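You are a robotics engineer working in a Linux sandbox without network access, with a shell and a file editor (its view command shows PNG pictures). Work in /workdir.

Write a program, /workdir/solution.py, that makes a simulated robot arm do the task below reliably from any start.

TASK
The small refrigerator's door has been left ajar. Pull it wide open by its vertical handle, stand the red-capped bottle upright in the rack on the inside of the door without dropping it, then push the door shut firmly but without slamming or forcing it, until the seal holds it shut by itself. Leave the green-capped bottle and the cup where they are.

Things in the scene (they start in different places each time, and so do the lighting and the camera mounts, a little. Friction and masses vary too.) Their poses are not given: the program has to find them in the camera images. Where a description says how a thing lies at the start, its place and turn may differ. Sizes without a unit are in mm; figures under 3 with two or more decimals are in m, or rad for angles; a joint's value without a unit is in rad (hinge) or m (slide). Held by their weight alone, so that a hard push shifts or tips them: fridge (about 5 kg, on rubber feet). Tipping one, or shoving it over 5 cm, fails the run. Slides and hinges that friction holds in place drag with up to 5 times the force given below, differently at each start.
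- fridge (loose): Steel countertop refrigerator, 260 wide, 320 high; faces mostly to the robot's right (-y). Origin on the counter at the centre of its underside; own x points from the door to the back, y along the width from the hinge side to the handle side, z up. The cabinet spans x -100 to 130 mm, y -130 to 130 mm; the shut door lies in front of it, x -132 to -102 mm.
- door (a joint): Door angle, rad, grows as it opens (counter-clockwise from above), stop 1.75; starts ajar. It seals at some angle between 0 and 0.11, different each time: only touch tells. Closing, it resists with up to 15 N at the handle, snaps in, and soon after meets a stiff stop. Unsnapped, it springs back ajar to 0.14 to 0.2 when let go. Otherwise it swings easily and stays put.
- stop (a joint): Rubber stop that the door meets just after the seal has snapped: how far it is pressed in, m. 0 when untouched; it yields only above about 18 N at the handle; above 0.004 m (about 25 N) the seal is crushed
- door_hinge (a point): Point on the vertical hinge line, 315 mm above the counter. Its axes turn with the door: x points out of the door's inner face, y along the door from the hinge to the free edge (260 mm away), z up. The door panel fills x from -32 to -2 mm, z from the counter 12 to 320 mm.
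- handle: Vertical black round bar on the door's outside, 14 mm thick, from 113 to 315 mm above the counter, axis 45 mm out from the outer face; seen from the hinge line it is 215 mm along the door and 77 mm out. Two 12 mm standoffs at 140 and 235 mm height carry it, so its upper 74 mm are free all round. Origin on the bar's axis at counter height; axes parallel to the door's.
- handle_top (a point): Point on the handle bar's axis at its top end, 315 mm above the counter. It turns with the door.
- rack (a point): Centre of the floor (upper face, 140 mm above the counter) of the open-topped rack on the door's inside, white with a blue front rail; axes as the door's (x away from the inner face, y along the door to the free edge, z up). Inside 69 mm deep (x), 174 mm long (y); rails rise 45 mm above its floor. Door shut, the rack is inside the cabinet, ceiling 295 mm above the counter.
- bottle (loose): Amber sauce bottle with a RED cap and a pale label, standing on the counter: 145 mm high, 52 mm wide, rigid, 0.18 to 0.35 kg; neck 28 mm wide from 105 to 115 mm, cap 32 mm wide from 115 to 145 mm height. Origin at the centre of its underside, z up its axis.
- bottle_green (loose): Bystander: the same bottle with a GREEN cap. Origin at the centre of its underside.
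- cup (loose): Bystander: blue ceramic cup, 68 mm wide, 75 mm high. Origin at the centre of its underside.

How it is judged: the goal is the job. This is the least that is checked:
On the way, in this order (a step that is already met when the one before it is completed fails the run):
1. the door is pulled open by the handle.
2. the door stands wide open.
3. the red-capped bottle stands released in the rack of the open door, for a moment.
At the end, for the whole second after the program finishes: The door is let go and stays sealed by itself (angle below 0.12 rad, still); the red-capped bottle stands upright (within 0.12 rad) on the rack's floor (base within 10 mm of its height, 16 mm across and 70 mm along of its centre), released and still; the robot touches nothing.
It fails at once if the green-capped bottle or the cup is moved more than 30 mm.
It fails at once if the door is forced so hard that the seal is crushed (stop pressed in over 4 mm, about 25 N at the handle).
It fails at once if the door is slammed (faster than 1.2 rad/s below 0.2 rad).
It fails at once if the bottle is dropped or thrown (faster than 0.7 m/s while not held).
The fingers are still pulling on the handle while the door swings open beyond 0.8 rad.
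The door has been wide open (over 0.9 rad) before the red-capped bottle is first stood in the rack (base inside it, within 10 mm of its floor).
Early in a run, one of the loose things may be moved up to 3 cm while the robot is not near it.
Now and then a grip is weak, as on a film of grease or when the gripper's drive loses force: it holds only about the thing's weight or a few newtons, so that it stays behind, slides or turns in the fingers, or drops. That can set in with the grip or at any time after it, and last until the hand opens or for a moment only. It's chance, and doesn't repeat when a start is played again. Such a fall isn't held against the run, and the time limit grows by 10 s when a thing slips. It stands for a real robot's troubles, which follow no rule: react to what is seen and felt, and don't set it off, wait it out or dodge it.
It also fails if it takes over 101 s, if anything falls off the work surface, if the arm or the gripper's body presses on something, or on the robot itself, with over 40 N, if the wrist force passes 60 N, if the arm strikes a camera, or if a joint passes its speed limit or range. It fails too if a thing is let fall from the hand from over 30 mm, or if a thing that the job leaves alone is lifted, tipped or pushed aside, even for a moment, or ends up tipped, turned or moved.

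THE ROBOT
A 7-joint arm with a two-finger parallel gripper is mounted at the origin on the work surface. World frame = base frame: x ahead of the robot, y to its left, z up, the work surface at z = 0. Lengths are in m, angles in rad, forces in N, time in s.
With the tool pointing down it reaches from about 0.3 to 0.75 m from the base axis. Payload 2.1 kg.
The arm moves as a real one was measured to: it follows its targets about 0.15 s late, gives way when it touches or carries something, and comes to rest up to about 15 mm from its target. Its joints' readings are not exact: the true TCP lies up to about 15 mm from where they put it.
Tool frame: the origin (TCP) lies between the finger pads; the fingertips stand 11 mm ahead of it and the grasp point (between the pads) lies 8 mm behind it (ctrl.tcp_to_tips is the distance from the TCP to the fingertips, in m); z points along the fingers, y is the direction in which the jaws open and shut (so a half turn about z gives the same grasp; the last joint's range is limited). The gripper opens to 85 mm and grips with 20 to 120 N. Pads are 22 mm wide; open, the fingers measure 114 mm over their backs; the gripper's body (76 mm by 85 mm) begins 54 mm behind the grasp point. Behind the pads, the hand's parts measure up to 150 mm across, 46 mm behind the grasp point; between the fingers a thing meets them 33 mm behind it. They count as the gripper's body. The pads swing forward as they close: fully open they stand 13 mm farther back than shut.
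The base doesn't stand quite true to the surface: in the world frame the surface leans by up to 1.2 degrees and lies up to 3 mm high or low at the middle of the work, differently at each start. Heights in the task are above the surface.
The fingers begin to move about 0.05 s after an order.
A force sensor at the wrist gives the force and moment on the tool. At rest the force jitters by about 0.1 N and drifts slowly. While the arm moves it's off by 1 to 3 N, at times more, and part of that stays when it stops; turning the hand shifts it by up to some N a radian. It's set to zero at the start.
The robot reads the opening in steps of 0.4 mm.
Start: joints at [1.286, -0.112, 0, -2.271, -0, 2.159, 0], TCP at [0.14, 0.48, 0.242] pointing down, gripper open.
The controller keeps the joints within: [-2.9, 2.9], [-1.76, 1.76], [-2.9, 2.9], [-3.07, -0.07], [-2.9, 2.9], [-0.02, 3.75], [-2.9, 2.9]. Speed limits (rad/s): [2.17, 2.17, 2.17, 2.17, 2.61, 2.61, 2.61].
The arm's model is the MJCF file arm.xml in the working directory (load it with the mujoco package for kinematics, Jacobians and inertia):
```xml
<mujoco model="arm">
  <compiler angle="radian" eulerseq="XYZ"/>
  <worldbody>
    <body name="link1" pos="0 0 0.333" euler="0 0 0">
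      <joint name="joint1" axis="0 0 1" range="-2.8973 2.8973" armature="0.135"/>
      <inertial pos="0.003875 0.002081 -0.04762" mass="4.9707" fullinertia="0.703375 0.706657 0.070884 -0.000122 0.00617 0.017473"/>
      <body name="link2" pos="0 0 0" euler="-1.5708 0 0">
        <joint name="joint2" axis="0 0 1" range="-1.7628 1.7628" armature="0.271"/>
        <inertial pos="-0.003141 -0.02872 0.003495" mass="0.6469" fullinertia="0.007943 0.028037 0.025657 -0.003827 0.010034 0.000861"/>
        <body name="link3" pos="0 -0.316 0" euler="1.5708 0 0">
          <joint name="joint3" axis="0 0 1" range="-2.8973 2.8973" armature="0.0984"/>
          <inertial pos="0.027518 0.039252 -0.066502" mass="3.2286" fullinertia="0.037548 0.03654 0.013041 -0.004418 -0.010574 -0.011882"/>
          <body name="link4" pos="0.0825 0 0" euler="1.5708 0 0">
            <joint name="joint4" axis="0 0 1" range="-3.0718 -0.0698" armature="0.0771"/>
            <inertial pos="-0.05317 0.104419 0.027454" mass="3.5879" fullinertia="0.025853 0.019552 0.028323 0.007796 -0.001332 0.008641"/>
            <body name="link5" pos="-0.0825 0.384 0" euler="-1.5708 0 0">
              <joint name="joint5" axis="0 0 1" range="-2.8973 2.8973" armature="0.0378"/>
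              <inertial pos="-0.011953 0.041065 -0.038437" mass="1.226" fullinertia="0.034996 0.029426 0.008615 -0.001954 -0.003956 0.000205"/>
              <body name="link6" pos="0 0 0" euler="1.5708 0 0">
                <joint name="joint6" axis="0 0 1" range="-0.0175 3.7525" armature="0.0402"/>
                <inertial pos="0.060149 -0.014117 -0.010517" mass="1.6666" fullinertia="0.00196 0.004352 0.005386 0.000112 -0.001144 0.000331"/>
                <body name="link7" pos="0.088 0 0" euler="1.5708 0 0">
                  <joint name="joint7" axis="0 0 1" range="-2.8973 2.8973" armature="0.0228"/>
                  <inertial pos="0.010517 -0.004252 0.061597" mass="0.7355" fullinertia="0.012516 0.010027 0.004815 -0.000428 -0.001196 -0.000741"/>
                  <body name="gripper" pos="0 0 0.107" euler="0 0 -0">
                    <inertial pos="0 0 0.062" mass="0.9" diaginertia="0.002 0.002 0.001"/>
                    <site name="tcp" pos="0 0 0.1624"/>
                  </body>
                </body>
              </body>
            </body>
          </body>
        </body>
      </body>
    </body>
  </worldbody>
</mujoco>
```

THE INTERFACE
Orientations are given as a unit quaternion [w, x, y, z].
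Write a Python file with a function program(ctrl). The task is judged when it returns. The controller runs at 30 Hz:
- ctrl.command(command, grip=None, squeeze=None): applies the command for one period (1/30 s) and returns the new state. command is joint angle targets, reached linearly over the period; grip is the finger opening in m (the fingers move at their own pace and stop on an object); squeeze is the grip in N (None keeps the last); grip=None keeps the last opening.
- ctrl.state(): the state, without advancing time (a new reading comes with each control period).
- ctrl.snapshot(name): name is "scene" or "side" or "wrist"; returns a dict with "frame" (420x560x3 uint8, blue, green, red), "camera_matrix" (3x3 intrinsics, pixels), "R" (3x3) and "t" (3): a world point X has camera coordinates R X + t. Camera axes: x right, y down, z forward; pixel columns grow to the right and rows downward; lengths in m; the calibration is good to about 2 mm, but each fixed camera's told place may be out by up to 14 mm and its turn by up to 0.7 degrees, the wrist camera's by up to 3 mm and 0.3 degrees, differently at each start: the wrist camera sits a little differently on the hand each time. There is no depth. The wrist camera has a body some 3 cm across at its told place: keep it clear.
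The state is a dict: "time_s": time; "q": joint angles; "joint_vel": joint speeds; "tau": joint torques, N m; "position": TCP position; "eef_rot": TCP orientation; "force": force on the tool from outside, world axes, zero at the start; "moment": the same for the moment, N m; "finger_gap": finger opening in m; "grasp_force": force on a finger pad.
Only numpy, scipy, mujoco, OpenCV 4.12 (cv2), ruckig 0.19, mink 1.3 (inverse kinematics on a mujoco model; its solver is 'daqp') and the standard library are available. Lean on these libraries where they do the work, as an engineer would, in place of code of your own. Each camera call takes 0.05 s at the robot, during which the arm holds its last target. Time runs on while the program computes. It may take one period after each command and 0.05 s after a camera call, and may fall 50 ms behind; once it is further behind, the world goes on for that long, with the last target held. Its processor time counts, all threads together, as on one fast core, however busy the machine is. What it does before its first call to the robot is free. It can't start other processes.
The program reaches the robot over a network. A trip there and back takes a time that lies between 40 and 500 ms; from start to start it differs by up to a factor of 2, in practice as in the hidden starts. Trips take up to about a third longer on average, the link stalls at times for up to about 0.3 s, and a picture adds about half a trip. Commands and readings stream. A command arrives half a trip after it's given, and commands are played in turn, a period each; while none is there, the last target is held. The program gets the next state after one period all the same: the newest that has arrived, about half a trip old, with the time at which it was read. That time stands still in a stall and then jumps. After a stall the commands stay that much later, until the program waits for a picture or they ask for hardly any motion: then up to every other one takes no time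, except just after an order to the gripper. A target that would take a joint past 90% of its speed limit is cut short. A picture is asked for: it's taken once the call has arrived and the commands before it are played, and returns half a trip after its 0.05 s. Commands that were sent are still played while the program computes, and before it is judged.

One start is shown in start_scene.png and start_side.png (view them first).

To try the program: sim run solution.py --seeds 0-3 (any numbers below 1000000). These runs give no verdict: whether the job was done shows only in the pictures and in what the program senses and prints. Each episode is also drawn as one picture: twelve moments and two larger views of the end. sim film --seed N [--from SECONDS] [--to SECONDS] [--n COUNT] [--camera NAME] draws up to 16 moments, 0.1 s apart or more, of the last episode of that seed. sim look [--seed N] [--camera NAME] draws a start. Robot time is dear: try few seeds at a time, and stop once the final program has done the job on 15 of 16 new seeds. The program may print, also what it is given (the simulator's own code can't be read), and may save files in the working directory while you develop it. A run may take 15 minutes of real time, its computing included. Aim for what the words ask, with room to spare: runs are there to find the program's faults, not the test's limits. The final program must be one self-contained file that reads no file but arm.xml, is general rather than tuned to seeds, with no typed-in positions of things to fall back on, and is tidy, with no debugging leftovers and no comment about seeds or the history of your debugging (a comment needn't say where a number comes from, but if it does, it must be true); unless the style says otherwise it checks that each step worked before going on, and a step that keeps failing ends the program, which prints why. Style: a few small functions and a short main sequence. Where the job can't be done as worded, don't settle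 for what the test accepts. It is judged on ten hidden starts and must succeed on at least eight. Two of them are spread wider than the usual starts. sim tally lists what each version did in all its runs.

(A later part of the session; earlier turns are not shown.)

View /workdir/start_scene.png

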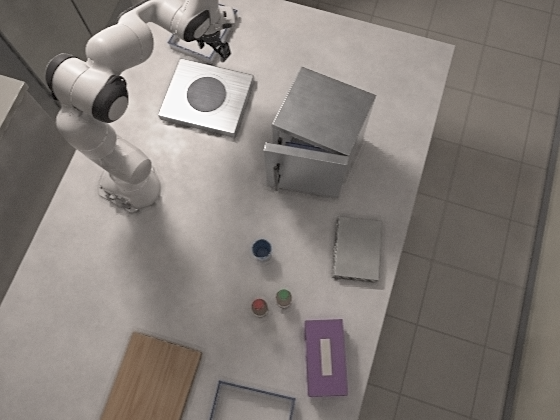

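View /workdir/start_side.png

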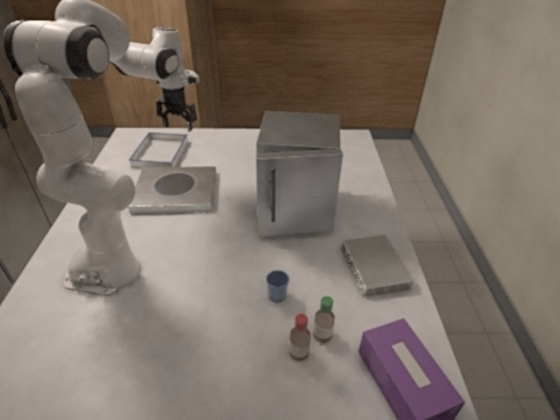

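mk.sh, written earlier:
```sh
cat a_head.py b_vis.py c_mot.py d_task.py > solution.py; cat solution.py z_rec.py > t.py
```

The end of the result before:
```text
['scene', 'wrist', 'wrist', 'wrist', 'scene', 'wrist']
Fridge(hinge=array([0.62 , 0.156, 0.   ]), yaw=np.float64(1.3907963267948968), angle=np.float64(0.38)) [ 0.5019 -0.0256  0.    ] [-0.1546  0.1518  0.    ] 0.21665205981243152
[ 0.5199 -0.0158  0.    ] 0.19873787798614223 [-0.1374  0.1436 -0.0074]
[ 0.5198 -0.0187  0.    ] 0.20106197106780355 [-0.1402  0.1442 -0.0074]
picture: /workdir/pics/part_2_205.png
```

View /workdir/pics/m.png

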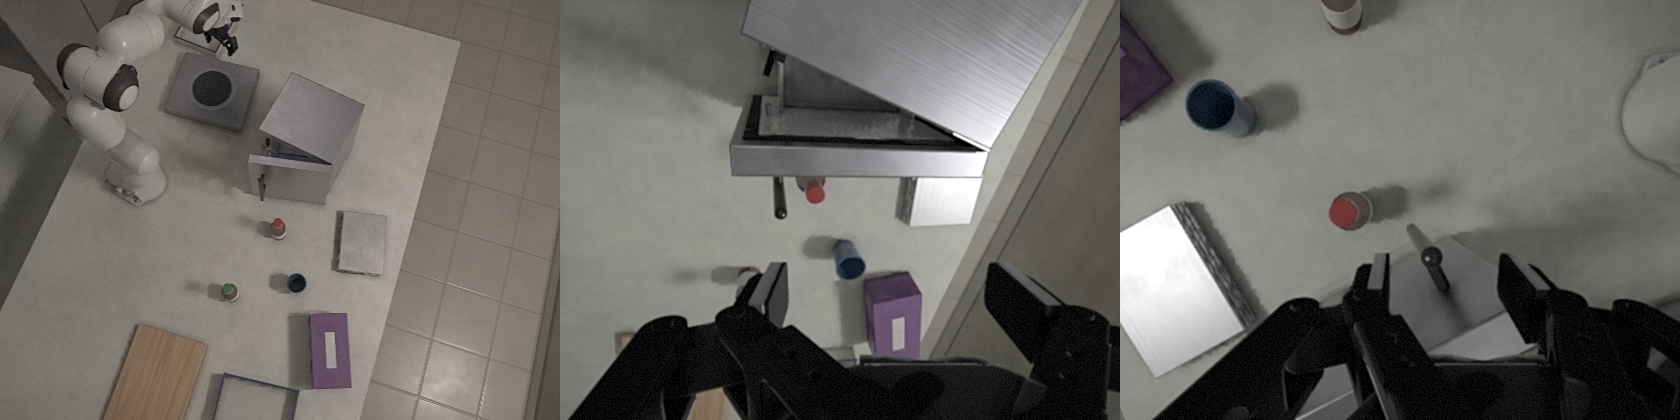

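```bash
cd /workdir; time (for s in $(seq 130 199) $(seq 300 399); do sim look --seed $s --camera scene; done >> looks.txt); cat > stats.py <<'E'
exec(open('dev.py').read())
d=pickle.load(open(sorted(glob.glob('data/p*.pkl'))[0],'rb'))['scene']; ims=[]; seeds=list(range(100,200))+list(range(300,400)); A=[]
for seed,l in zip(seeds,open('looks.txt')):
    v=V(dict(d,frame=cv2.imread(l.split()[-1])),'scene')
    f=search_fridge(v,np.array([.6,.28,0]),0.28,(np.pi/2-.6,np.pi/2+.6),(.1,.7)); im=draw(v,f,1)
    P=[locate_cap(v,c,0) for c in ('red','green')]
    T=tint(v,'blue'); T=cv2.blur(T-cv2.medianBlur(T,5)*0-cv2.blur(T,(51,51)),(13,13)); pk=np.unravel_index(T.argmax(),T.shape); P.append(v.lift(pk[::-1],.05)-.05*UP)
    T2=T.copy(); cv2.circle(T2,(int(pk[1]),int(pk[0])),22,0,-1)
    D=[np.linalg.norm(p-f.hinge) for p in P]; A.append([*f.hinge[:2],f.yaw-1.571,f.angle,*D,T.max(),T2.max(),*P[0][:2],*P[1][:2],*P[2][:2]])
    if min(D)<.31:
        print(seed,np.round(D,3),[round(heading(f.from_door(p))-np.pi/2+f.angle,2) for p in P],f.hinge[:2])
        for p in P: dots(im,v,p+circle(20)*.045+.05*UP,(0,0,255),1)
        cv2.putText(im,str(seed),(200,40),0,.6,(255,255,255),2); ims.append(im[10:380,195:405])
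print(np.percentile(A,[0,2,50,98,100],axis=0).round(2))
while len(ims)%9: ims.append(0*ims[0])
cv2.imwrite('pics/m.png',np.vstack([np.hstack(ims[k:k+9]) for k in range(0,len(ims),9)]))
E
python stats.py
```

View /workdir/pics/m.png

```text
142 [0.287 0.498 0.604] [np.float64(1.3), np.float64(1.45), np.float64(1.2)] [0.656 0.228]
145 [0.306 0.516 0.301] [np.float64(-4.39), np.float64(1.29), np.float64(1.22)] [0.624 0.184]

real	4m50.073s
user	0m4.087s
sys	0m1.044s
Traceback (most recent call last):
  File "/workdir/stats.py", line 6, in <module>
    P=[locate_cap(v,c,0) for c in ('red','green')]
       ~~~~~~~~~~^^^^^^^
  File "<string>", line 300, in locate_cap
  File "<string>", line 293, in cap_pixel
  File "<string>", line 287, in cap_outline
Failure: no green cap in sight
```

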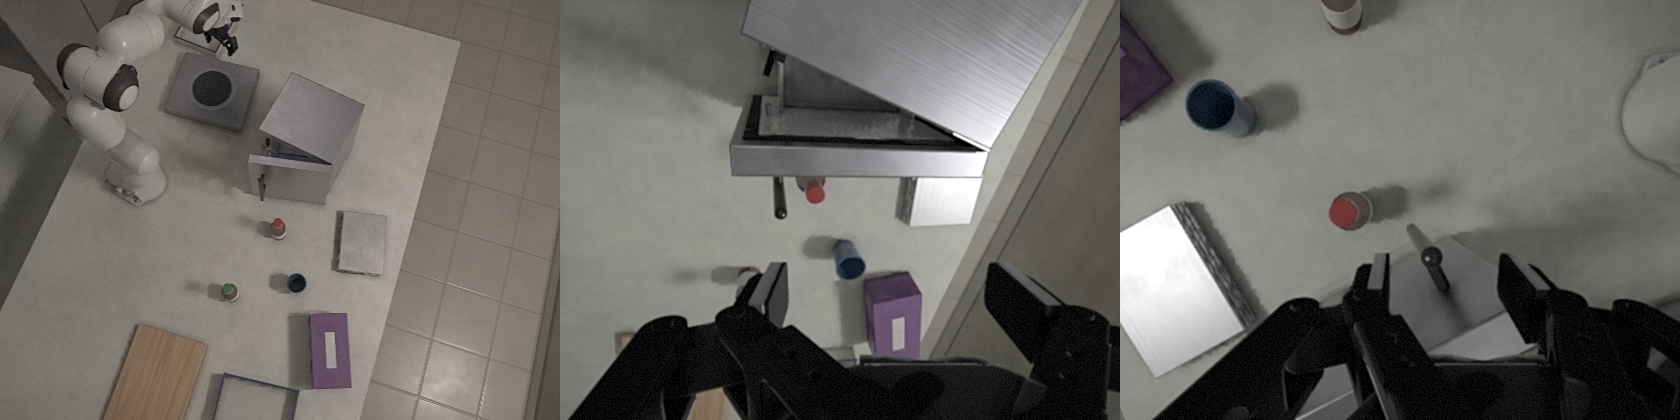

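```bash
cd /workdir; python - <<'E'
s=open('stats.py').read()
s=s.replace("    P=[locate_cap(v,c,0) for c in ('red','green')]\n","""    P=[];weak=False
    for c in ('red','green'):
        t=cv2.blur(tint(v,c),(5,5)); P.append(v.lift(np.unravel_index(t.argmax(),t.shape)[::-1],.13)-.13*UP)
        if t.max()<(.25 if c=='red' else .13): print(seed,'weak',c,t.max()); weak=True
""").replace("if min(D)<.31:","if min(D)<.305 or weak or T.max()<1.3*T2.max():").replace("[round(heading(f.from_door(p))-np.pi/2+f.angle,2) for p in P]","np.round([f.angle+heading(f.from_door(p)@rot_z(np.pi/2)) for p in P],2),T.max(),T2.max()").replace("im[10:380,195:405]","im[10:410,175:415]")
open('stats.py','w').write(s)
E
python stats.py
```

View /workdir/pics/m.png

```text
142 [0.286 0.499 0.604] [1.29 1.45 1.2 ] 0.26565415 0.08249824 [0.656 0.228]
145 [0.303 0.515 0.301] [1.89 1.29 1.22] 0.28642786 0.07726964 [0.624 0.184]
146 [0.677 0.486 0.497] [1.39 1.3  1.62] 0.078280866 0.071644425 [0.612 0.304]
191 weak green 0.11143187
191 [0.556 0.445 0.859] [1.41 1.37 2.95] 0.12006735 0.089232735 [0.692 0.204]
195 weak green 0.092208646
195 [0.355 0.491 0.954] [1.45 1.65 1.48] 0.07773197 0.066371925 [0.636 0.252]
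335 [0.262 0.451 0.541] [1.5  1.63 1.28] 0.12591162 0.072533414 [0.592 0.196]
374 [0.229 0.445 0.589] [1.22 1.36 1.23] 0.25748014 0.07915186 [0.608 0.236]
396 [0.37  0.597 0.972] [1.49 1.42 1.55] 0.089784645 0.075113855 [0.648 0.252]
[[ 0.32  0.14 -0.29  0.1   0.23  0.33  0.3   0.08  0.06  0.29 -0.43  0.3  -0.45  0.29 -0.69]
 [ 0.53  0.18 -0.25  0.24  0.31  0.36  0.35  0.11  0.06  0.31 -0.4   0.36 -0.36  0.37 -0.37]
 [ 0.61  0.3  -0.11  0.31  0.54  0.53  0.52  0.26  0.08  0.48 -0.22  0.46 -0.22  0.45 -0.21]
 [ 0.7   0.43  0.03  0.35  0.77  0.74  0.76  0.32  0.11  0.64 -0.03  0.64 -0.07  0.63 -0.07]
 [ 0.72  0.46  0.06  0.38  0.85  0.79  0.97  0.32  0.12  0.68  0.02  0.68 -0.03  1.5   0.01]]
```

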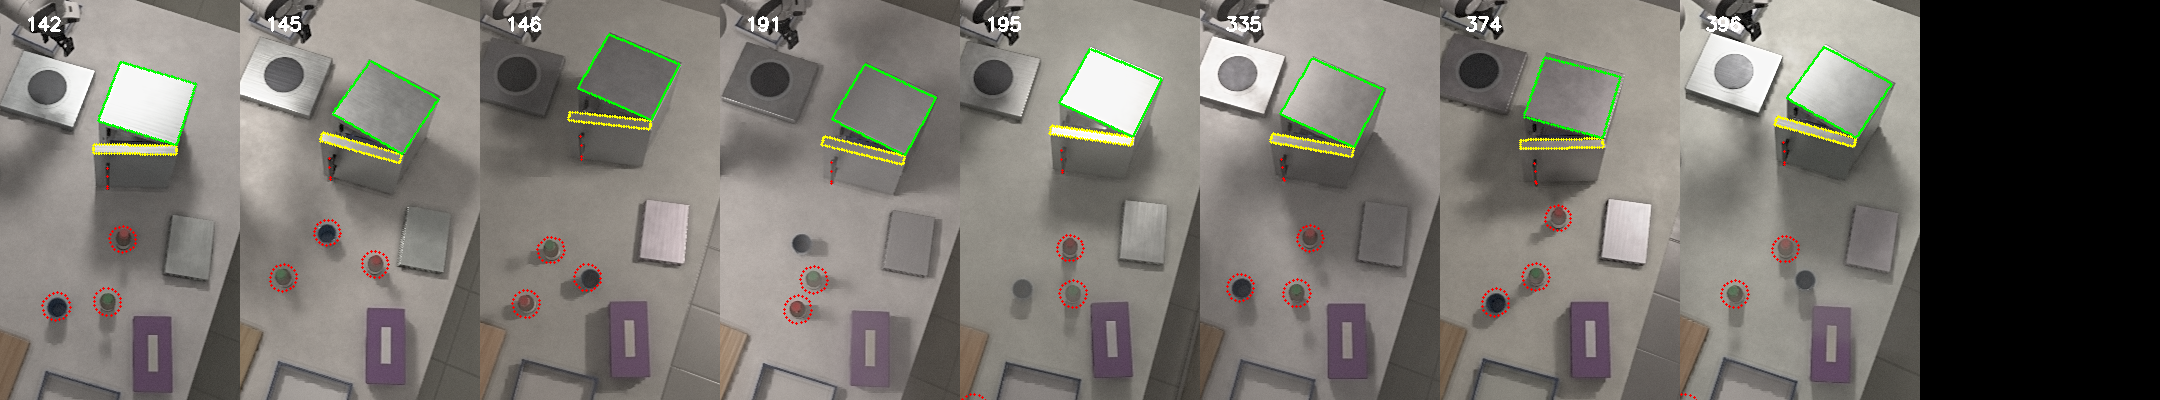

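```bash
cd /workdir; python - <<'E'
def sub(f,*pairs):
    s=open(f).read()
    for a,b in pairs:
        assert a in s,a
        s=s.replace(a,b)
    open(f,'w').write(s)
sub('b_vis.py',('''    return excess / (np.maximum(np.maximum(r, g), b) + 15)
''','''    strength = excess / (np.maximum(np.maximum(r, g), b) + 15)
    return strength - np.median(strength[::8, ::8])
'''),("whatever its brightness.","whatever its brightness and the light's colour."),
("if smooth[peak] < 0.1:",'if smooth[peak] < {"red": 0.1, "green": 0.04}[colour]:'),
("def measure_rack",'''def free_spot(view, fridge, foot):
    """A bare patch of counter near `foot`, away from the door and out of its sweep."""
    spots = foot + np.concatenate([distance * circle(36) for distance in np.arange(0.08, 0.27, 0.02)])
    spots = spots[(fridge.from_door(spots)[:, 0] < fridge.from_door(foot)[0])
                  & (np.linalg.norm(spots - fridge.hinge, axis=1) > SWEEP + 0.04)
                  & (np.abs(np.linalg.norm(spots[:, :2], axis=1) - 0.52) < 0.14)]
    if not len(spots):
        raise Failure("there is nowhere to set the bottle aside")
    edges = np.hypot(*np.gradient(cv2.GaussianBlur(view.grey, (0, 0), 1.0)))
    disc = np.concatenate([radius * circle(60) for radius in np.arange(0.005, 0.08, 0.005)])
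    clutter = np.percentile(sample(edges, view.project(spots[:, None] + disc)), 99, axis=1)
    return spots[(clutter + 0.02 * np.linalg.norm(spots - foot, axis=1)).argmin()]


def measure_rack'''))
sub('a_head.py',("ABOVE_ALL =","SWEEP = 0.33                                    # a bottle seen nearer the hinge may be in the door's way\nABOVE_ALL ="))
s=open('d_task.py').read()
a=s.index("def stow_bottle"); b=s.index("# ---------------------------------------------------------------- the job")
s=s[:a]+'''def set_aside(arm, shift):
    """Carry the bottle over the other things and stand it on the counter, `shift` from where it was."""
    goal = arm.pose + [*shift[:2], 0, 0, 0, 0]
    for pose in (raised(arm.pose, CAP_TOP + 0.02), raised(goal, CAP_TOP + 0.02), raised(goal, 0.02)):
        carry(arm, np.linspace(arm.pose, pose, 7)[1:], 0.2)
    arm.rest()
    lower_until_touch(arm, raised(goal, -0.05))


def move_bottle(arm, fridge, put_down):
    """One try at picking the bottle up and having `put_down(hold)` stand it; then a look at the door."""
    hold = None
    try:
        hold = pick_bottle(arm, fridge)
        put_down(hold)
    except Failure as failure:
        if hold is not None and not lost_bottle(arm):
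            raise  # letting go here would drop it
        report(arm, failure)
        arm.relax()
    arm.withdraw(0.06)
    return survey(arm, fridge)


def clear_door_sweep(arm, fridge):
    for tries_left in (2, 1, 0):
        scene = View(arm.ctrl, "scene")
        foot = locate_cap(scene, "red", fridge.hinge[2])
        if np.linalg.norm(foot - fridge.hinge) > SWEEP:
            return
        if tries_left:
            report(arm, "the bottle is in the door's way")
            shift = free_spot(scene, fridge, foot) - foot
            move_bottle(arm, fridge, lambda hold: set_aside(arm, shift))
    raise Failure("the bottle could not be moved out of the door's way")


def stow_bottle(arm, fridge):
    for _ in range(3):
        view = move_bottle(arm, fridge, lambda hold: place_bottle(arm, fridge, hold))
        if stands_in_rack(view, fridge):
            report(arm, "the bottle stands in the rack")
            return
    raise Failure("the bottle could not be stood in the rack")


'''+s[b:]
s=s.replace("        open_door(arm, fridge)\n","        clear_door_sweep(arm, fridge)\n        open_door(arm, fridge)\n")
open('d_task.py','w').write(s)
exec(open('dev.py').read())
d=pickle.load(open(sorted(glob.glob('data/p*.pkl'))[0],'rb'))['scene']; ims=[]; seeds=list(range(100,200))+list(range(300,400)); W=[]
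for seed,l in zip(seeds,open('looks.txt')):
    v=V(dict(d,frame=cv2.imread(l.split()[-1])),'scene')
    for c in ('red','green'):
        o=cap_outline(v,c); p=locate_cap(v,c,0); W.append([*np.ptp(o,axis=0),*p[:2]])
    r=locate_cap(v,'red',0)
    if r[1]<-.16: continue
    f=search_fridge(v,np.array([.6,.28,0]),0.28,(np.pi/2-.6,np.pi/2+.6),(.1,.7))
    if np.linalg.norm(r-f.hinge)<.36:
        im=draw(v,f,1); p=free_spot(v,f,r); dots(im,v,p+circle(30)*.026,(255,0,0),1); dots(im,v,p+circle(30)*.08,(0,0,255),1)
        cv2.putText(im,'%d %.2f'%(seed,np.linalg.norm(r-f.hinge)),(200,120),0,.6,(255,255,255),2); ims.append(im[90:380,175:415])
print(np.percentile(W,[0,50,100],axis=0))
while len(ims)%8: ims.append(0*ims[0])
cv2.imwrite('pics/m.png',np.vstack([np.hstack(ims[k:k+8]) for k in range(0,len(ims),8)]))
E
```

View /workdir/pics/m.png

```text
[[ 8.      8.      0.2974 -0.4516]
 [10.      9.      0.4651 -0.2218]
 [12.     12.      0.6801  0.0131]]
```

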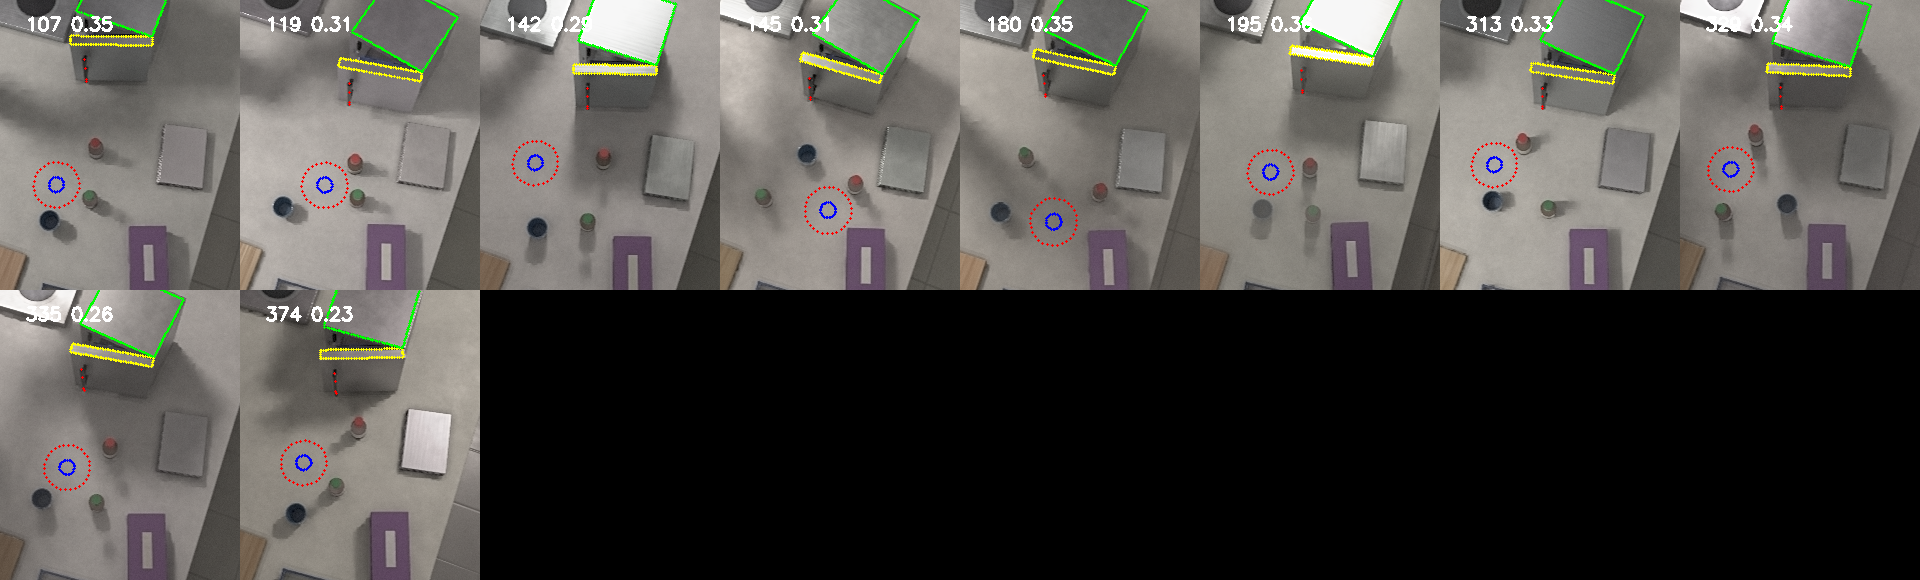

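```bash
cd /workdir; sh mk.sh; for s in 205 374 195; do sim run t.py --seeds $s; done
```

```text
seed 205: ran (81.26 s, 1.22 s of it while the program computed)
  peaks (forces smoothed over 0.04 s; joint_speed as a share of its limit): {'wrist_N': 11.81, 'joint_speed': 0.73}
  printed:
          fit 1.00 [641.9 141.    7.5] 1.385
      4.5 s: the bottle is in the door's way
          bottle [512.7 -15.7  -1.1] -8.5
          cap px [335. 301.]
          cap px [334.  300.5]
          picked 14.6667 [  32.1   -0.  -128.1] 1.77 [-0.2 -0.2 -2.5]
          touch 22.1 [ 0.9 -0.  -5.5] [-2.1 -0.1 11.5]
          fit 0.99 [642.7 140.9   5.6] 1.387
     27.5 s: the door stands at 0.331 rad
          handle [ 1.5 -7.5  0. ]
          gripped 33.1833 [-0.3 -1.  -0.7] [-2.2 -1.5 -0.2]
          swung 36.375 [0.5 4.9 3.8]
          fit 0.99 [637.  137.7   2.4] 1.374
     40.9 s: the door stands at 1.523 rad
          bottle [ 424.7 -166.3   -4. ] -6.4
          cap px [336.5 298.5]
          cap px [337.  298.5]
          picked 49.8833 [  32.7    0.  -127.4] -0.38 [-0.4  0.1 -1.9]
          rack [ 33.5 122.  140. ]
          touch 59.7167 [ 3.  -0.6 -3.6] [-1.4 -0.6 10. ]
          fit 0.98 [636.3 136.3   9.5] 1.398
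     62.7 s: the door stands at 1.549 rad
          bottle [575.2  21.  156.2] 6.7
          in rack True [ 32.2 124.3 140. ]
     62.7 s: the bottle stands in the rack
          handle [6. 3. 0.]
          gripped 68.4 [ 1.  -0.7 -0.5] [-0.7 -0.7  1.3]
          swung 71.9583 [-9.4 -2.8  1.1]
     74.9 s: the seal snapped in at 9.2 N
          fit 1.00 [642.1 143.6   9.2] 1.391
     79.4 s: the door stands at 0.041 rad
     79.4 s: done: the door is sealed with the bottle inside
    data/r1799224525293107442.pkl
seed 205 drawn, picture: /workdir/pics/film_42_205.png
1 run
seed 374: ran (80.63 s, 1.1 s of it while the program computed)
  peaks (forces smoothed over 0.04 s; joint_speed as a share of its limit): {'wrist_N': 11.49, 'joint_speed': 0.73}
  printed:
          fit 1.00 [643.2 220.6   4. ] 1.607
      4.3 s: the bottle is in the door's way
          bottle [583.9 -24.1  -3.2] -7.2
          cap px [336.  293.5]
          cap px [336.  293.5]
          picked 15.0583 [  33.2   -0.  -131.4] -0.05 [ 0.4 -0.8 -2.7]
          touch 22.075 [ 1.7 -0.6  0.4] [-1.   0.3  6.7]
          fit 1.00 [644.2 219.5   4.6] 1.599
     26.5 s: the door stands at 0.331 rad
          handle [ 0.5 -5.   0. ]
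          gripped 32.05 [-0.3 -1.  -0.1] [-1.9 -1.5  0.3]
          swung 35.2583 [-1.7  3.3  3. ]
          fit 1.00 [638.6 212.3   4.7] 1.608
     39.9 s: the door stands at 1.509 rad
          bottle [ 666.7 -163.6   -1.1] -5.8
          cap px [338.  298.5]
          cap px [337.5 298.5]
          picked 48.75 [  32.3    0.  -127.5] 0.15 [ 0.  -0.5 -2.3]
          rack [ 35. 122. 140.]
          touch 58.3417 [ 2.1  0.5 -6.3] [-0.9 -0.8  4.3]
          fit 1.00 [637.9 212.4   6.2] 1.609
     61.3 s: the door stands at 1.515 rad
          bottle [597.9  84.8 155.7] 9.5
          in rack True [ 32.4 127.1 140. ]
     61.3 s: the bottle stands in the rack
          handle [4.  3.5 0. ]
          gripped 67.7333 [ 1.4 -1.  -0.2] [-0.3 -0.3 -0. ]
          swung 71.225 [-5.4 -4.1  4.2]
     74.4 s: the seal snapped in at 9.2 N
          fit 0.98 [644.9 219.6   3. ] 1.605
     78.9 s: the door stands at 0.039 rad
     78.9 s: done: the door is sealed with the bottle inside
    data/r1799224612542554082.pkl
seed 374 drawn, picture: /workdir/pics/film_43_374.png
1 run
seed 195: ran (56.17 s, 1.06 s of it while the program computed)
  peaks (forces smoothed over 0.04 s; joint_speed as a share of its limit): {'wrist_N': 7.32, 'joint_speed': 0.73}
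  printed:
          fit 1.00 [691.9 212.6   9.6] 1.424
          handle [-2.   2.5  0. ]
          gripped 9.825 [-1.1 -1.   0.5] [-2.2 -0.9  0.7]
          swung 13.05 [-1.6  1.6  4.1]
          fit 1.00 [689.6 211.2  10.9] 1.432
     17.6 s: the door stands at 1.510 rad
          bottle [ 6.093e+02 -1.102e+02  5.000e-01] -10.5
          cap px [339. 299.]
          cap px [339. 299.]
          picked 26.125 [  32.2    0.  -127.3] 0.41 [-0.1 -0.2 -2.5]
          rack [ 34.5 122.  140. ]
          touch 35.5833 [ 1.6  0.8 -7.9] [-2.  -1.   6.1]
          fit 1.00 [689.  211.4  11.1] 1.436
     38.4 s: the door stands at 1.512 rad
          bottle [629.7  94.  153.4] 2.4
          in rack True [ 31.2 126.2 140. ]
     38.4 s: the bottle stands in the rack
          handle [-3.   3.5  0. ]
          gripped 43.8333 [-0.7  0.6 -0.9] [-0.2 -0.2  0.2]
          swung 47.3333 [-4.  -2.   1.9]
     50.0 s: the seal snapped in at 8.9 N
          fit 1.00 [690.2 212.8  12.5] 1.429
     54.5 s: the door stands at 0.060 rad
     54.5 s: done: the door is sealed with the bottle inside
    data/r1799224672121337811.pkl
seed 195 drawn, picture: /workdir/pics/film_44_195.png
1 run
```

```bash
cd /workdir; awk 'length>110' solution.py; sed -i 's/>.305 and/>.335 and/' mock.py; python mock.py 40; sim run solution.py --seeds 500-507 | grep -v drawn
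```

```text
0 [-0.84 -0.9  -0.   -2.78 -0.44  1.36 -2.7 ] [ 1.29  0.68  0.   -0.88  0.46  2.87  2.46] [0.82 0.93 0.01 1.08 0.45 0.77 1.9 ]
seed 500: ran (57.29 s, 0.99 s of it while the program computed)
  peaks (forces smoothed over 0.04 s; joint_speed as a share of its limit): {'wrist_N': 8.76, 'joint_speed': 0.73}
  printed:
     17.9 s: the door stands at 1.482 rad
     39.7 s: the door stands at 1.483 rad
     39.7 s: the bottle stands in the rack
     51.0 s: the seal snapped in at 8.0 N
     55.6 s: the door stands at 0.080 rad
     55.6 s: done: the door is sealed with the bottle inside
seed 501: ran (58.0 s, 1.0 s of it while the program computed)
  peaks (forces smoothed over 0.04 s; joint_speed as a share of its limit): {'wrist_N': 8.37, 'joint_speed': 0.73}
  printed:
     17.5 s: the door stands at 1.495 rad
     40.3 s: the door stands at 1.499 rad
     40.3 s: the bottle stands in the rack
     51.9 s: the seal snapped in at 7.5 N
     56.4 s: the door stands at 0.076 rad
     56.4 s: done: the door is sealed with the bottle inside
seed 502: ran (56.89 s, 1.02 s of it while the program computed)
  peaks (forces smoothed over 0.04 s; joint_speed as a share of its limit): {'wrist_N': 12.25, 'joint_speed': 0.72}
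  printed:
     17.3 s: the door stands at 1.483 rad
     38.5 s: the door stands at 1.483 rad
     38.5 s: the bottle stands in the rack
     50.7 s: the seal snapped in at 8.6 N
     55.3 s: the door stands at -0.016 rad
     55.3 s: done: the door is sealed with the bottle inside
seed 503: ran (56.05 s, 1.02 s of it while the program computed)
  peaks (forces smoothed over 0.04 s; joint_speed as a share of its limit): {'wrist_N': 9.66, 'joint_speed': 0.73}
  printed:
     17.8 s: the door stands at 1.508 rad
     38.9 s: the door stands at 1.495 rad
     38.9 s: the bottle stands in the rack
     49.9 s: the seal snapped in at 7.2 N
     54.4 s: the door stands at 0.076 rad
     54.4 s: done: the door is sealed with the bottle inside
seed 504: ran (56.14 s, 0.89 s of it while the program computed)
  peaks (forces smoothed over 0.04 s; joint_speed as a share of its limit): {'wrist_N': 9.13, 'joint_speed': 0.73}
  printed:
     17.6 s: the door stands at 1.528 rad
     38.4 s: the door stands at 1.527 rad
     38.4 s: the bottle stands in the rack
     50.1 s: the seal snapped in at 8.7 N
     54.6 s: the door stands at 0.046 rad
     54.6 s: done: the door is sealed with the bottle inside
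seed 505: ran (55.49 s, 0.88 s of it while the program computed)
  peaks (forces smoothed over 0.04 s; joint_speed as a share of its limit): {'wrist_N': 6.95, 'joint_speed': 0.73}
  printed:
     17.1 s: the door stands at 1.506 rad
     38.1 s: the door stands at 1.511 rad
     38.1 s: the bottle stands in the rack
     49.5 s: the seal snapped in at 7.6 N
     53.9 s: the door stands at 0.078 rad
     53.9 s: done: the door is sealed with the bottle inside
seed 506: ran (58.58 s, 1.06 s of it while the program computed)
  peaks (forces smoothed over 0.04 s; joint_speed as a share of its limit): {'wrist_N': 8.08, 'joint_speed': 0.73}
  printed:
     17.4 s: the door stands at 1.498 rad
     41.0 s: the door stands at 1.496 rad
     41.0 s: the bottle stands in the rack
     52.4 s: the seal snapped in at 8.2 N
     56.9 s: the door stands at 0.052 rad
     56.9 s: done: the door is sealed with the bottle inside
seed 507: ran (56.67 s, 0.9 s of it while the program computed)
  peaks (forces smoothed over 0.04 s; joint_speed as a share of its limit): {'wrist_N': 8.25, 'joint_speed': 0.73}
  printed:
     17.3 s: the door stands at 1.505 rad
     37.9 s: the door stands at 1.517 rad
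     37.9 s: the bottle stands in the rack
     50.6 s: the seal snapped in at 9.5 N
     55.1 s: the door stands at 0.028 rad
     55.1 s: done: the door is sealed with the bottle inside
8 run
```

```bash
cd /workdir; sim run solution.py --seeds 508-515 | grep -v drawn; python - <<'E'
import glob,cv2,numpy as np
for n,r in (('a',range(500,508)),('b',range(508,516))):
    ims=[]
    for s in r:
        a=cv2.imread(glob.glob(f'pics/film_*_{s}.png')[0])
        c=lambda i,j:cv2.resize(a[225*i:225*i+200,300*j+90:300*j+220],(195,300))
        im=np.hstack([c(0,0),c(2,3),cv2.resize(a[675:],(800,300))]); cv2.putText(im,str(s),(400,40),0,.8,(0,255,255),2); ims.append(im)
    cv2.imwrite(f'pics/{n}.png',np.vstack([np.hstack(ims[k:k+2]) for k in range(0,8,2)]))
E
sim tally | tail -20
```

View /workdir/pics/a.png

View /workdir/pics/b.png

```text
seed 508: ran (60.62 s, 0.99 s of it while the program computed)
  peaks (forces smoothed over 0.04 s; joint_speed as a share of its limit): {'wrist_N': 7.63, 'joint_speed': 0.73}
  printed:
     18.4 s: the door stands at 1.520 rad
     41.9 s: the door stands at 1.521 rad
     41.9 s: the bottle stands in the rack
     54.2 s: the seal snapped in at 7.2 N
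     58.8 s: the door stands at 0.076 rad
     58.8 s: done: the door is sealed with the bottle inside
seed 509: ran (60.52 s, 0.97 s of it while the program computed)
  peaks (forces smoothed over 0.04 s; joint_speed as a share of its limit): {'wrist_N': 12.56, 'joint_speed': 0.73}
  printed:
     18.4 s: the door stands at 1.506 rad
     42.2 s: the door stands at 1.506 rad
     42.2 s: the bottle stands in the rack
     54.1 s: the seal snapped in at 8.1 N
     58.7 s: the door stands at 0.094 rad
     58.7 s: done: the door is sealed with the bottle inside
seed 510: ran (58.88 s, 0.96 s of it while the program computed)
  peaks (forces smoothed over 0.04 s; joint_speed as a share of its limit): {'wrist_N': 7.71, 'joint_speed': 0.73}
  printed:
     18.0 s: the door stands at 1.501 rad
     40.0 s: the door stands at 1.496 rad
     40.0 s: the bottle stands in the rack
     52.7 s: the seal snapped in at 8.6 N
     57.2 s: the door stands at 0.020 rad
     57.2 s: done: the door is sealed with the bottle inside
seed 511: ran (59.71 s, 1.01 s of it while the program computed)
  peaks (forces smoothed over 0.04 s; joint_speed as a share of its limit): {'wrist_N': 9.87, 'joint_speed': 0.73}
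  printed:
     17.8 s: the door stands at 1.501 rad
     41.9 s: the door stands at 1.509 rad
     41.9 s: the bottle stands in the rack
     53.6 s: the seal snapped in at 8.9 N
     58.0 s: the door stands at 0.059 rad
     58.0 s: done: the door is sealed with the bottle inside
seed 512: ran (58.08 s, 0.82 s of it while the program computed)
  peaks (forces smoothed over 0.04 s; joint_speed as a share of its limit): {'wrist_N': 7.86, 'joint_speed': 0.73}
  printed:
     17.6 s: the door stands at 1.500 rad
     39.8 s: the door stands at 1.503 rad
     39.8 s: the bottle stands in the rack
     52.0 s: the seal snapped in at 9.5 N
     56.4 s: the door stands at 0.017 rad
     56.4 s: done: the door is sealed with the bottle inside
seed 513: ran (58.74 s, 0.92 s of it while the program computed)
  peaks (forces smoothed over 0.04 s; joint_speed as a share of its limit): {'wrist_N': 7.7, 'joint_speed': 0.73}
  printed:
     18.0 s: the door stands at 1.530 rad
     40.4 s: the door stands at 1.533 rad
     40.4 s: the bottle stands in the rack
     52.4 s: the seal snapped in at 7.7 N
     57.0 s: the door stands at 0.084 rad
     57.0 s: done: the door is sealed with the bottle inside
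seed 514: ran (62.66 s, 0.97 s of it while the program computed)
  peaks (forces smoothed over 0.04 s; joint_speed as a share of its limit): {'wrist_N': 10.5, 'joint_speed': 0.73}
  printed:
     18.3 s: the door stands at 1.504 rad
     42.6 s: the door stands at 1.511 rad
     42.6 s: the bottle stands in the rack
     56.3 s: the seal snapped in at 9.1 N
     60.9 s: the door stands at 0.019 rad
     60.9 s: done: the door is sealed with the bottle inside
seed 515: ran (57.25 s, 0.9 s of it while the program computed)
  peaks (forces smoothed over 0.04 s; joint_speed as a share of its limit): {'wrist_N': 11.04, 'joint_speed': 0.73}
  printed:
     17.8 s: the door stands at 1.489 rad
     39.9 s: the door stands at 1.487 rad
     39.9 s: the bottle stands in the rack
     51.0 s: the seal snapped in at 6.8 N
     55.5 s: the door stands at 0.101 rad
     55.5 s: done: the door is sealed with the bottle inside
8 run
versions 1-4: 16 runs
version 5, t.py: 1 runs, on seeds 1; peak wrist force 17 N, highest fall 0 mm, largest shift of a thing to be left alone 0 mm
version 6, t.py: 2 runs, on seeds 2-3; peak wrist force 7 N, highest fall 0 mm, largest shift of a thing to be left alone 0 mm
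version 7, t.py: 2 runs, on seeds 2-3; peak wrist force 9 N, highest fall 4 mm, largest shift of a thing to be left alone 0 mm
version 8, t.py: 6 runs, on seeds 4-9; peak wrist force 11 N, highest fall 6 mm, largest shift of a thing to be left alone 0 mm
version 9, t1.py: 1 runs, on seeds 10; peak wrist force 9 N, highest fall 30 mm, largest shift of a thing to be left alone 0 mm
version 10, t2.py: 2 runs, on seeds 11-12; peak wrist force 10 N, highest fall 200 mm, largest shift of a thing to be left alone 0 mm
version 11, t1.py: 1 runs, on seeds 13; peak wrist force 7 N, highest fall 0 mm, largest shift of a thing to be left alone 0 mm
version 12, t1.py: 1 runs, on seeds 14; peak wrist force 7 N, highest fall 0 mm, largest shift of a thing to be left alone 0 mm
version 13, solution.py: 8 runs, on seeds 200-207; peak wrist force 11 N, highest fall 0 mm, largest shift of a thing to be left alone 0 mm
version 14, t1.py: 1 runs, on seeds 205; peak wrist force 7 N, highest fall 0 mm, largest shift of a thing to be left alone 0 mm
version 15, t.py: 3 runs, on seeds 195,205,374; peak wrist force 12 N, highest fall 0 mm, largest shift of a thing to be left alone 0 mm
version 16, solution.py as it stands: 16 runs, on seeds 500-515; peak wrist force 13 N, highest fall 0 mm, largest shift of a thing to be left alone 0 mm
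```

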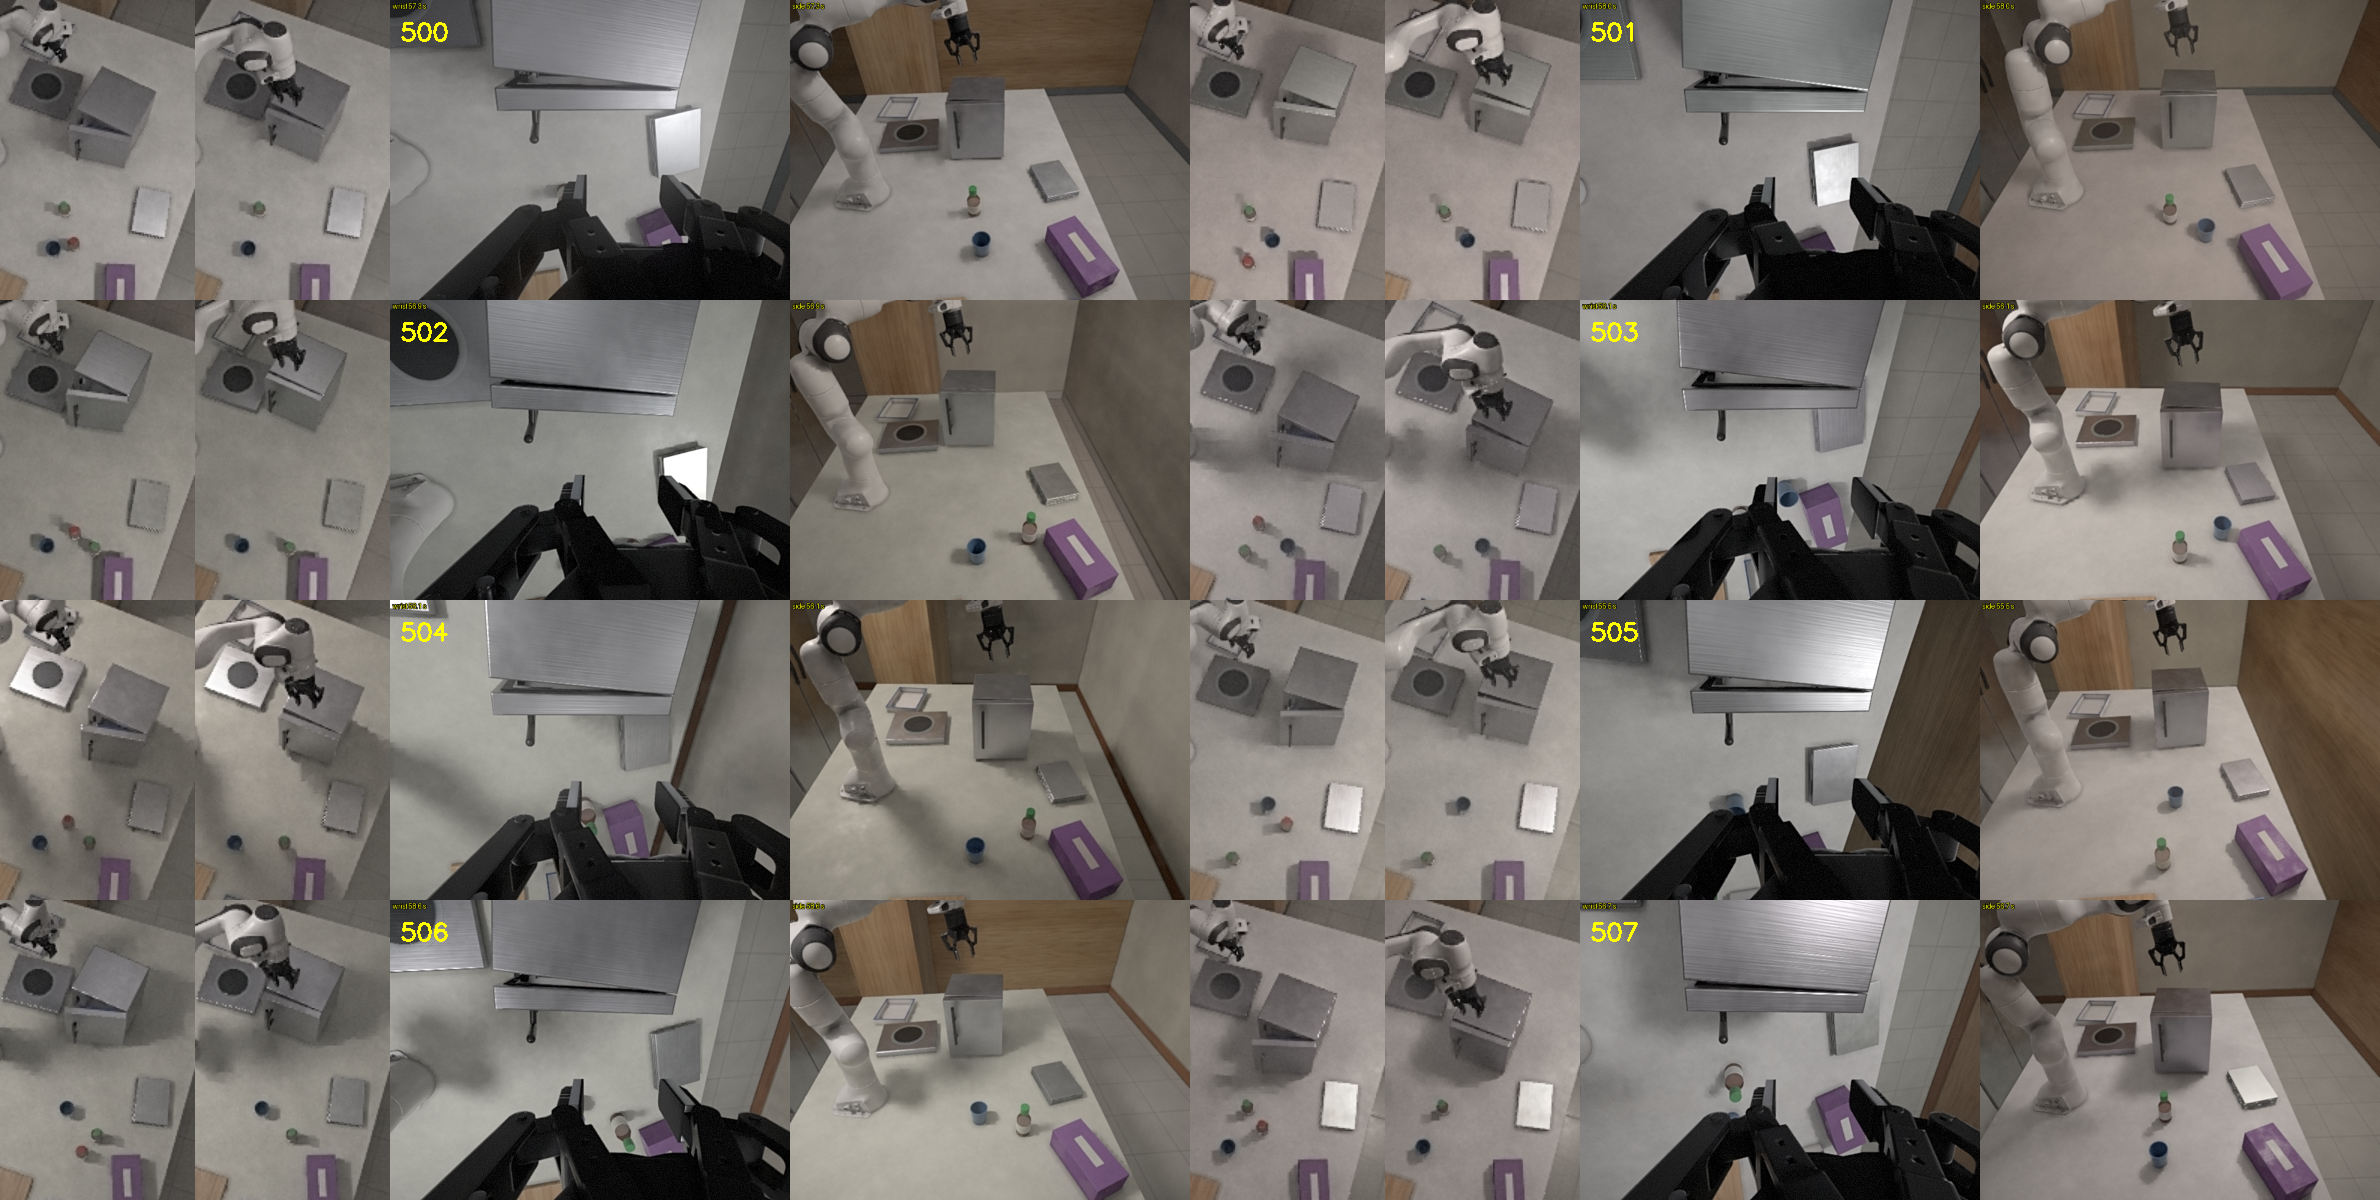

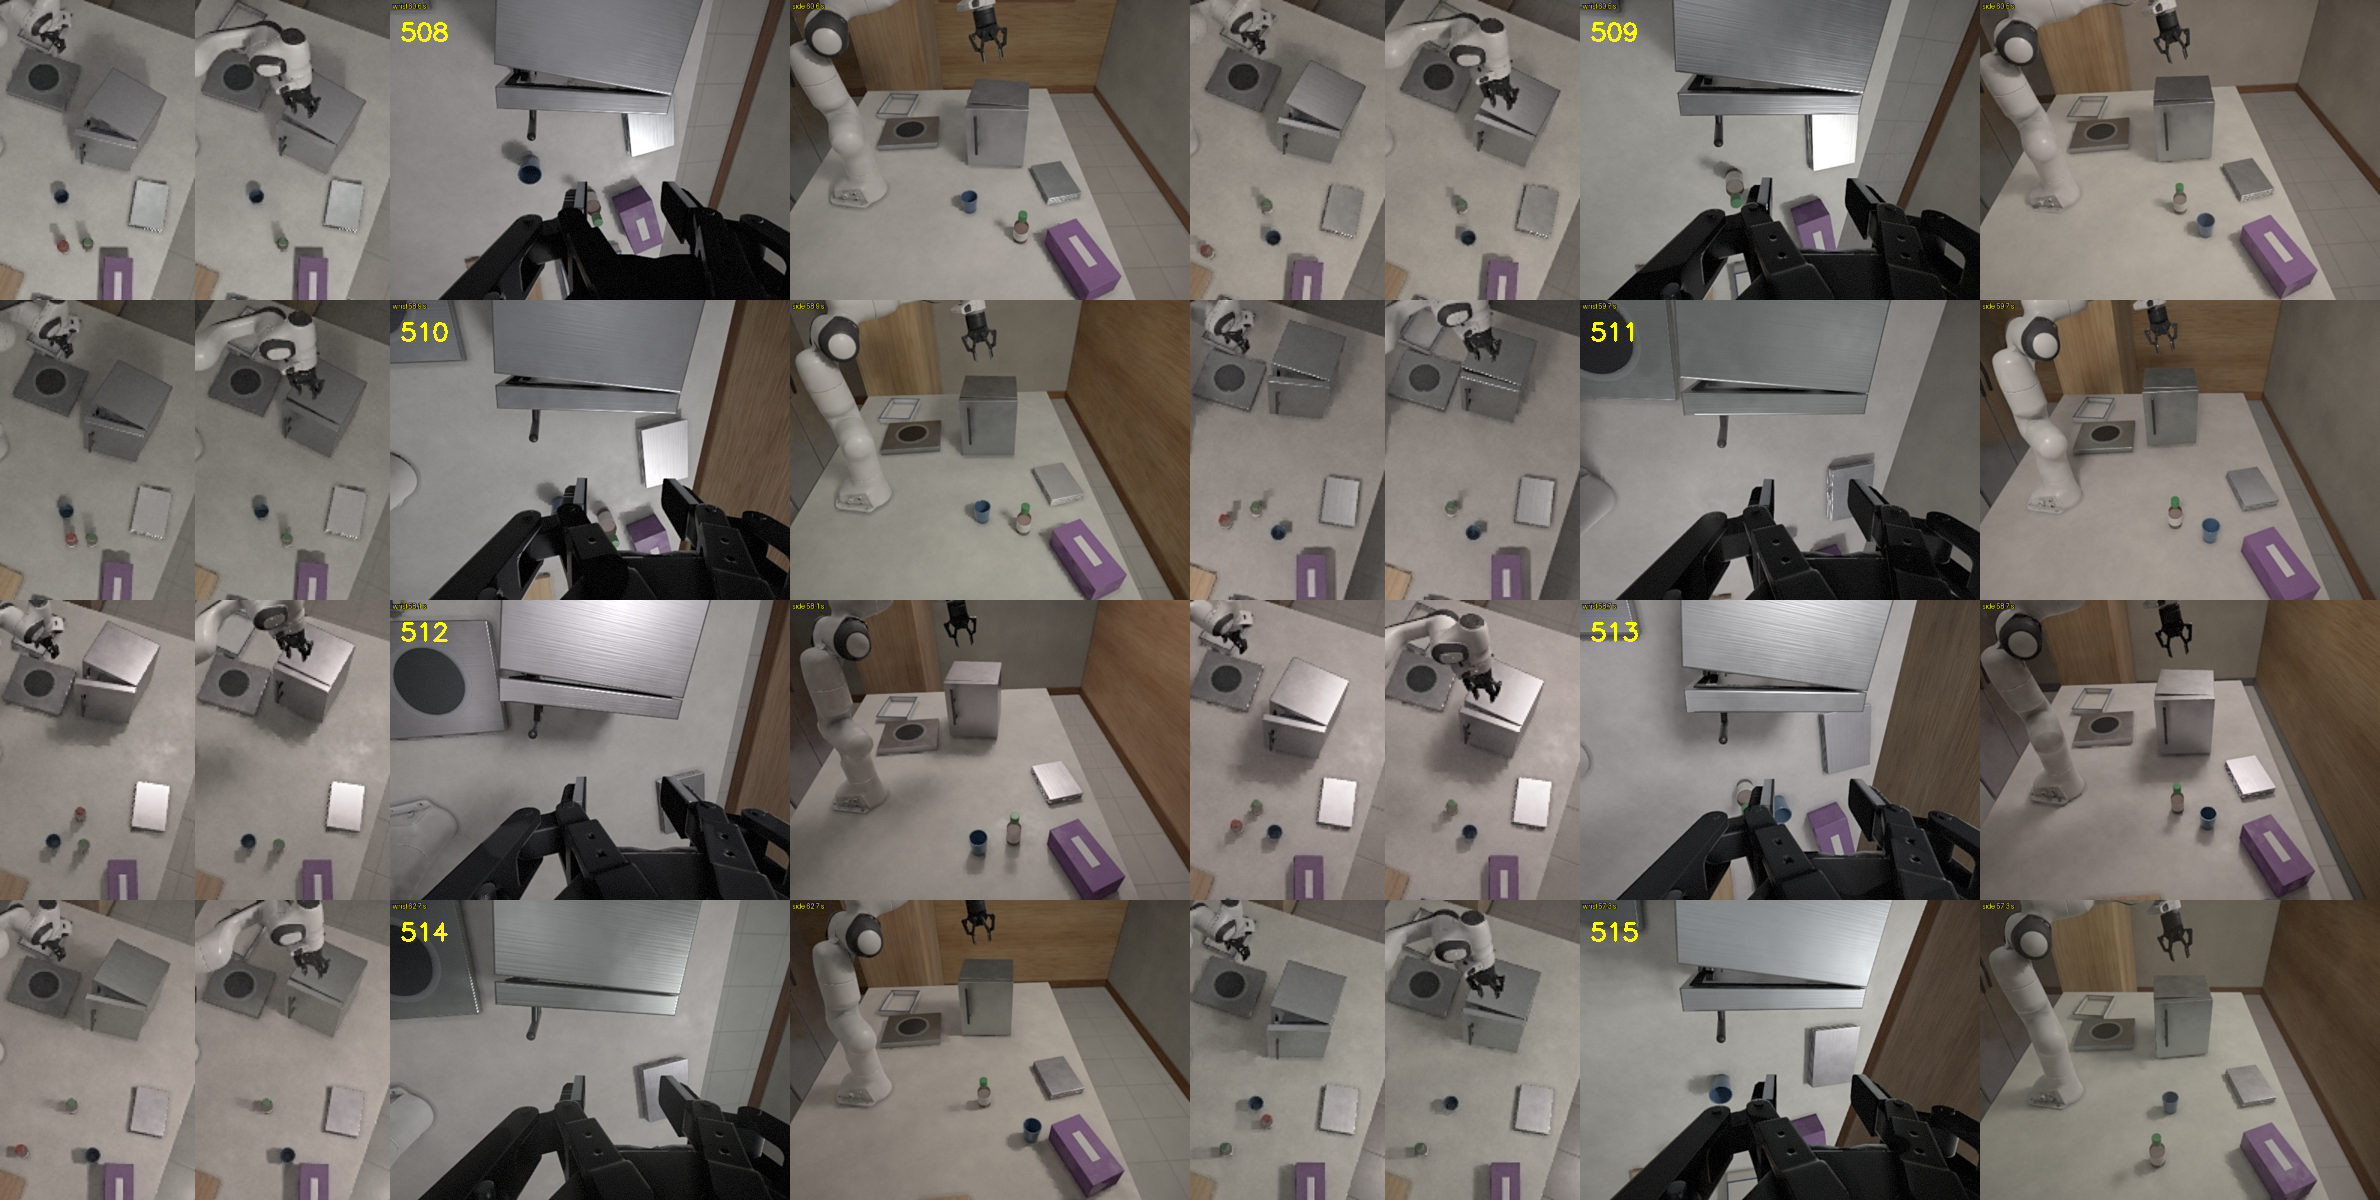

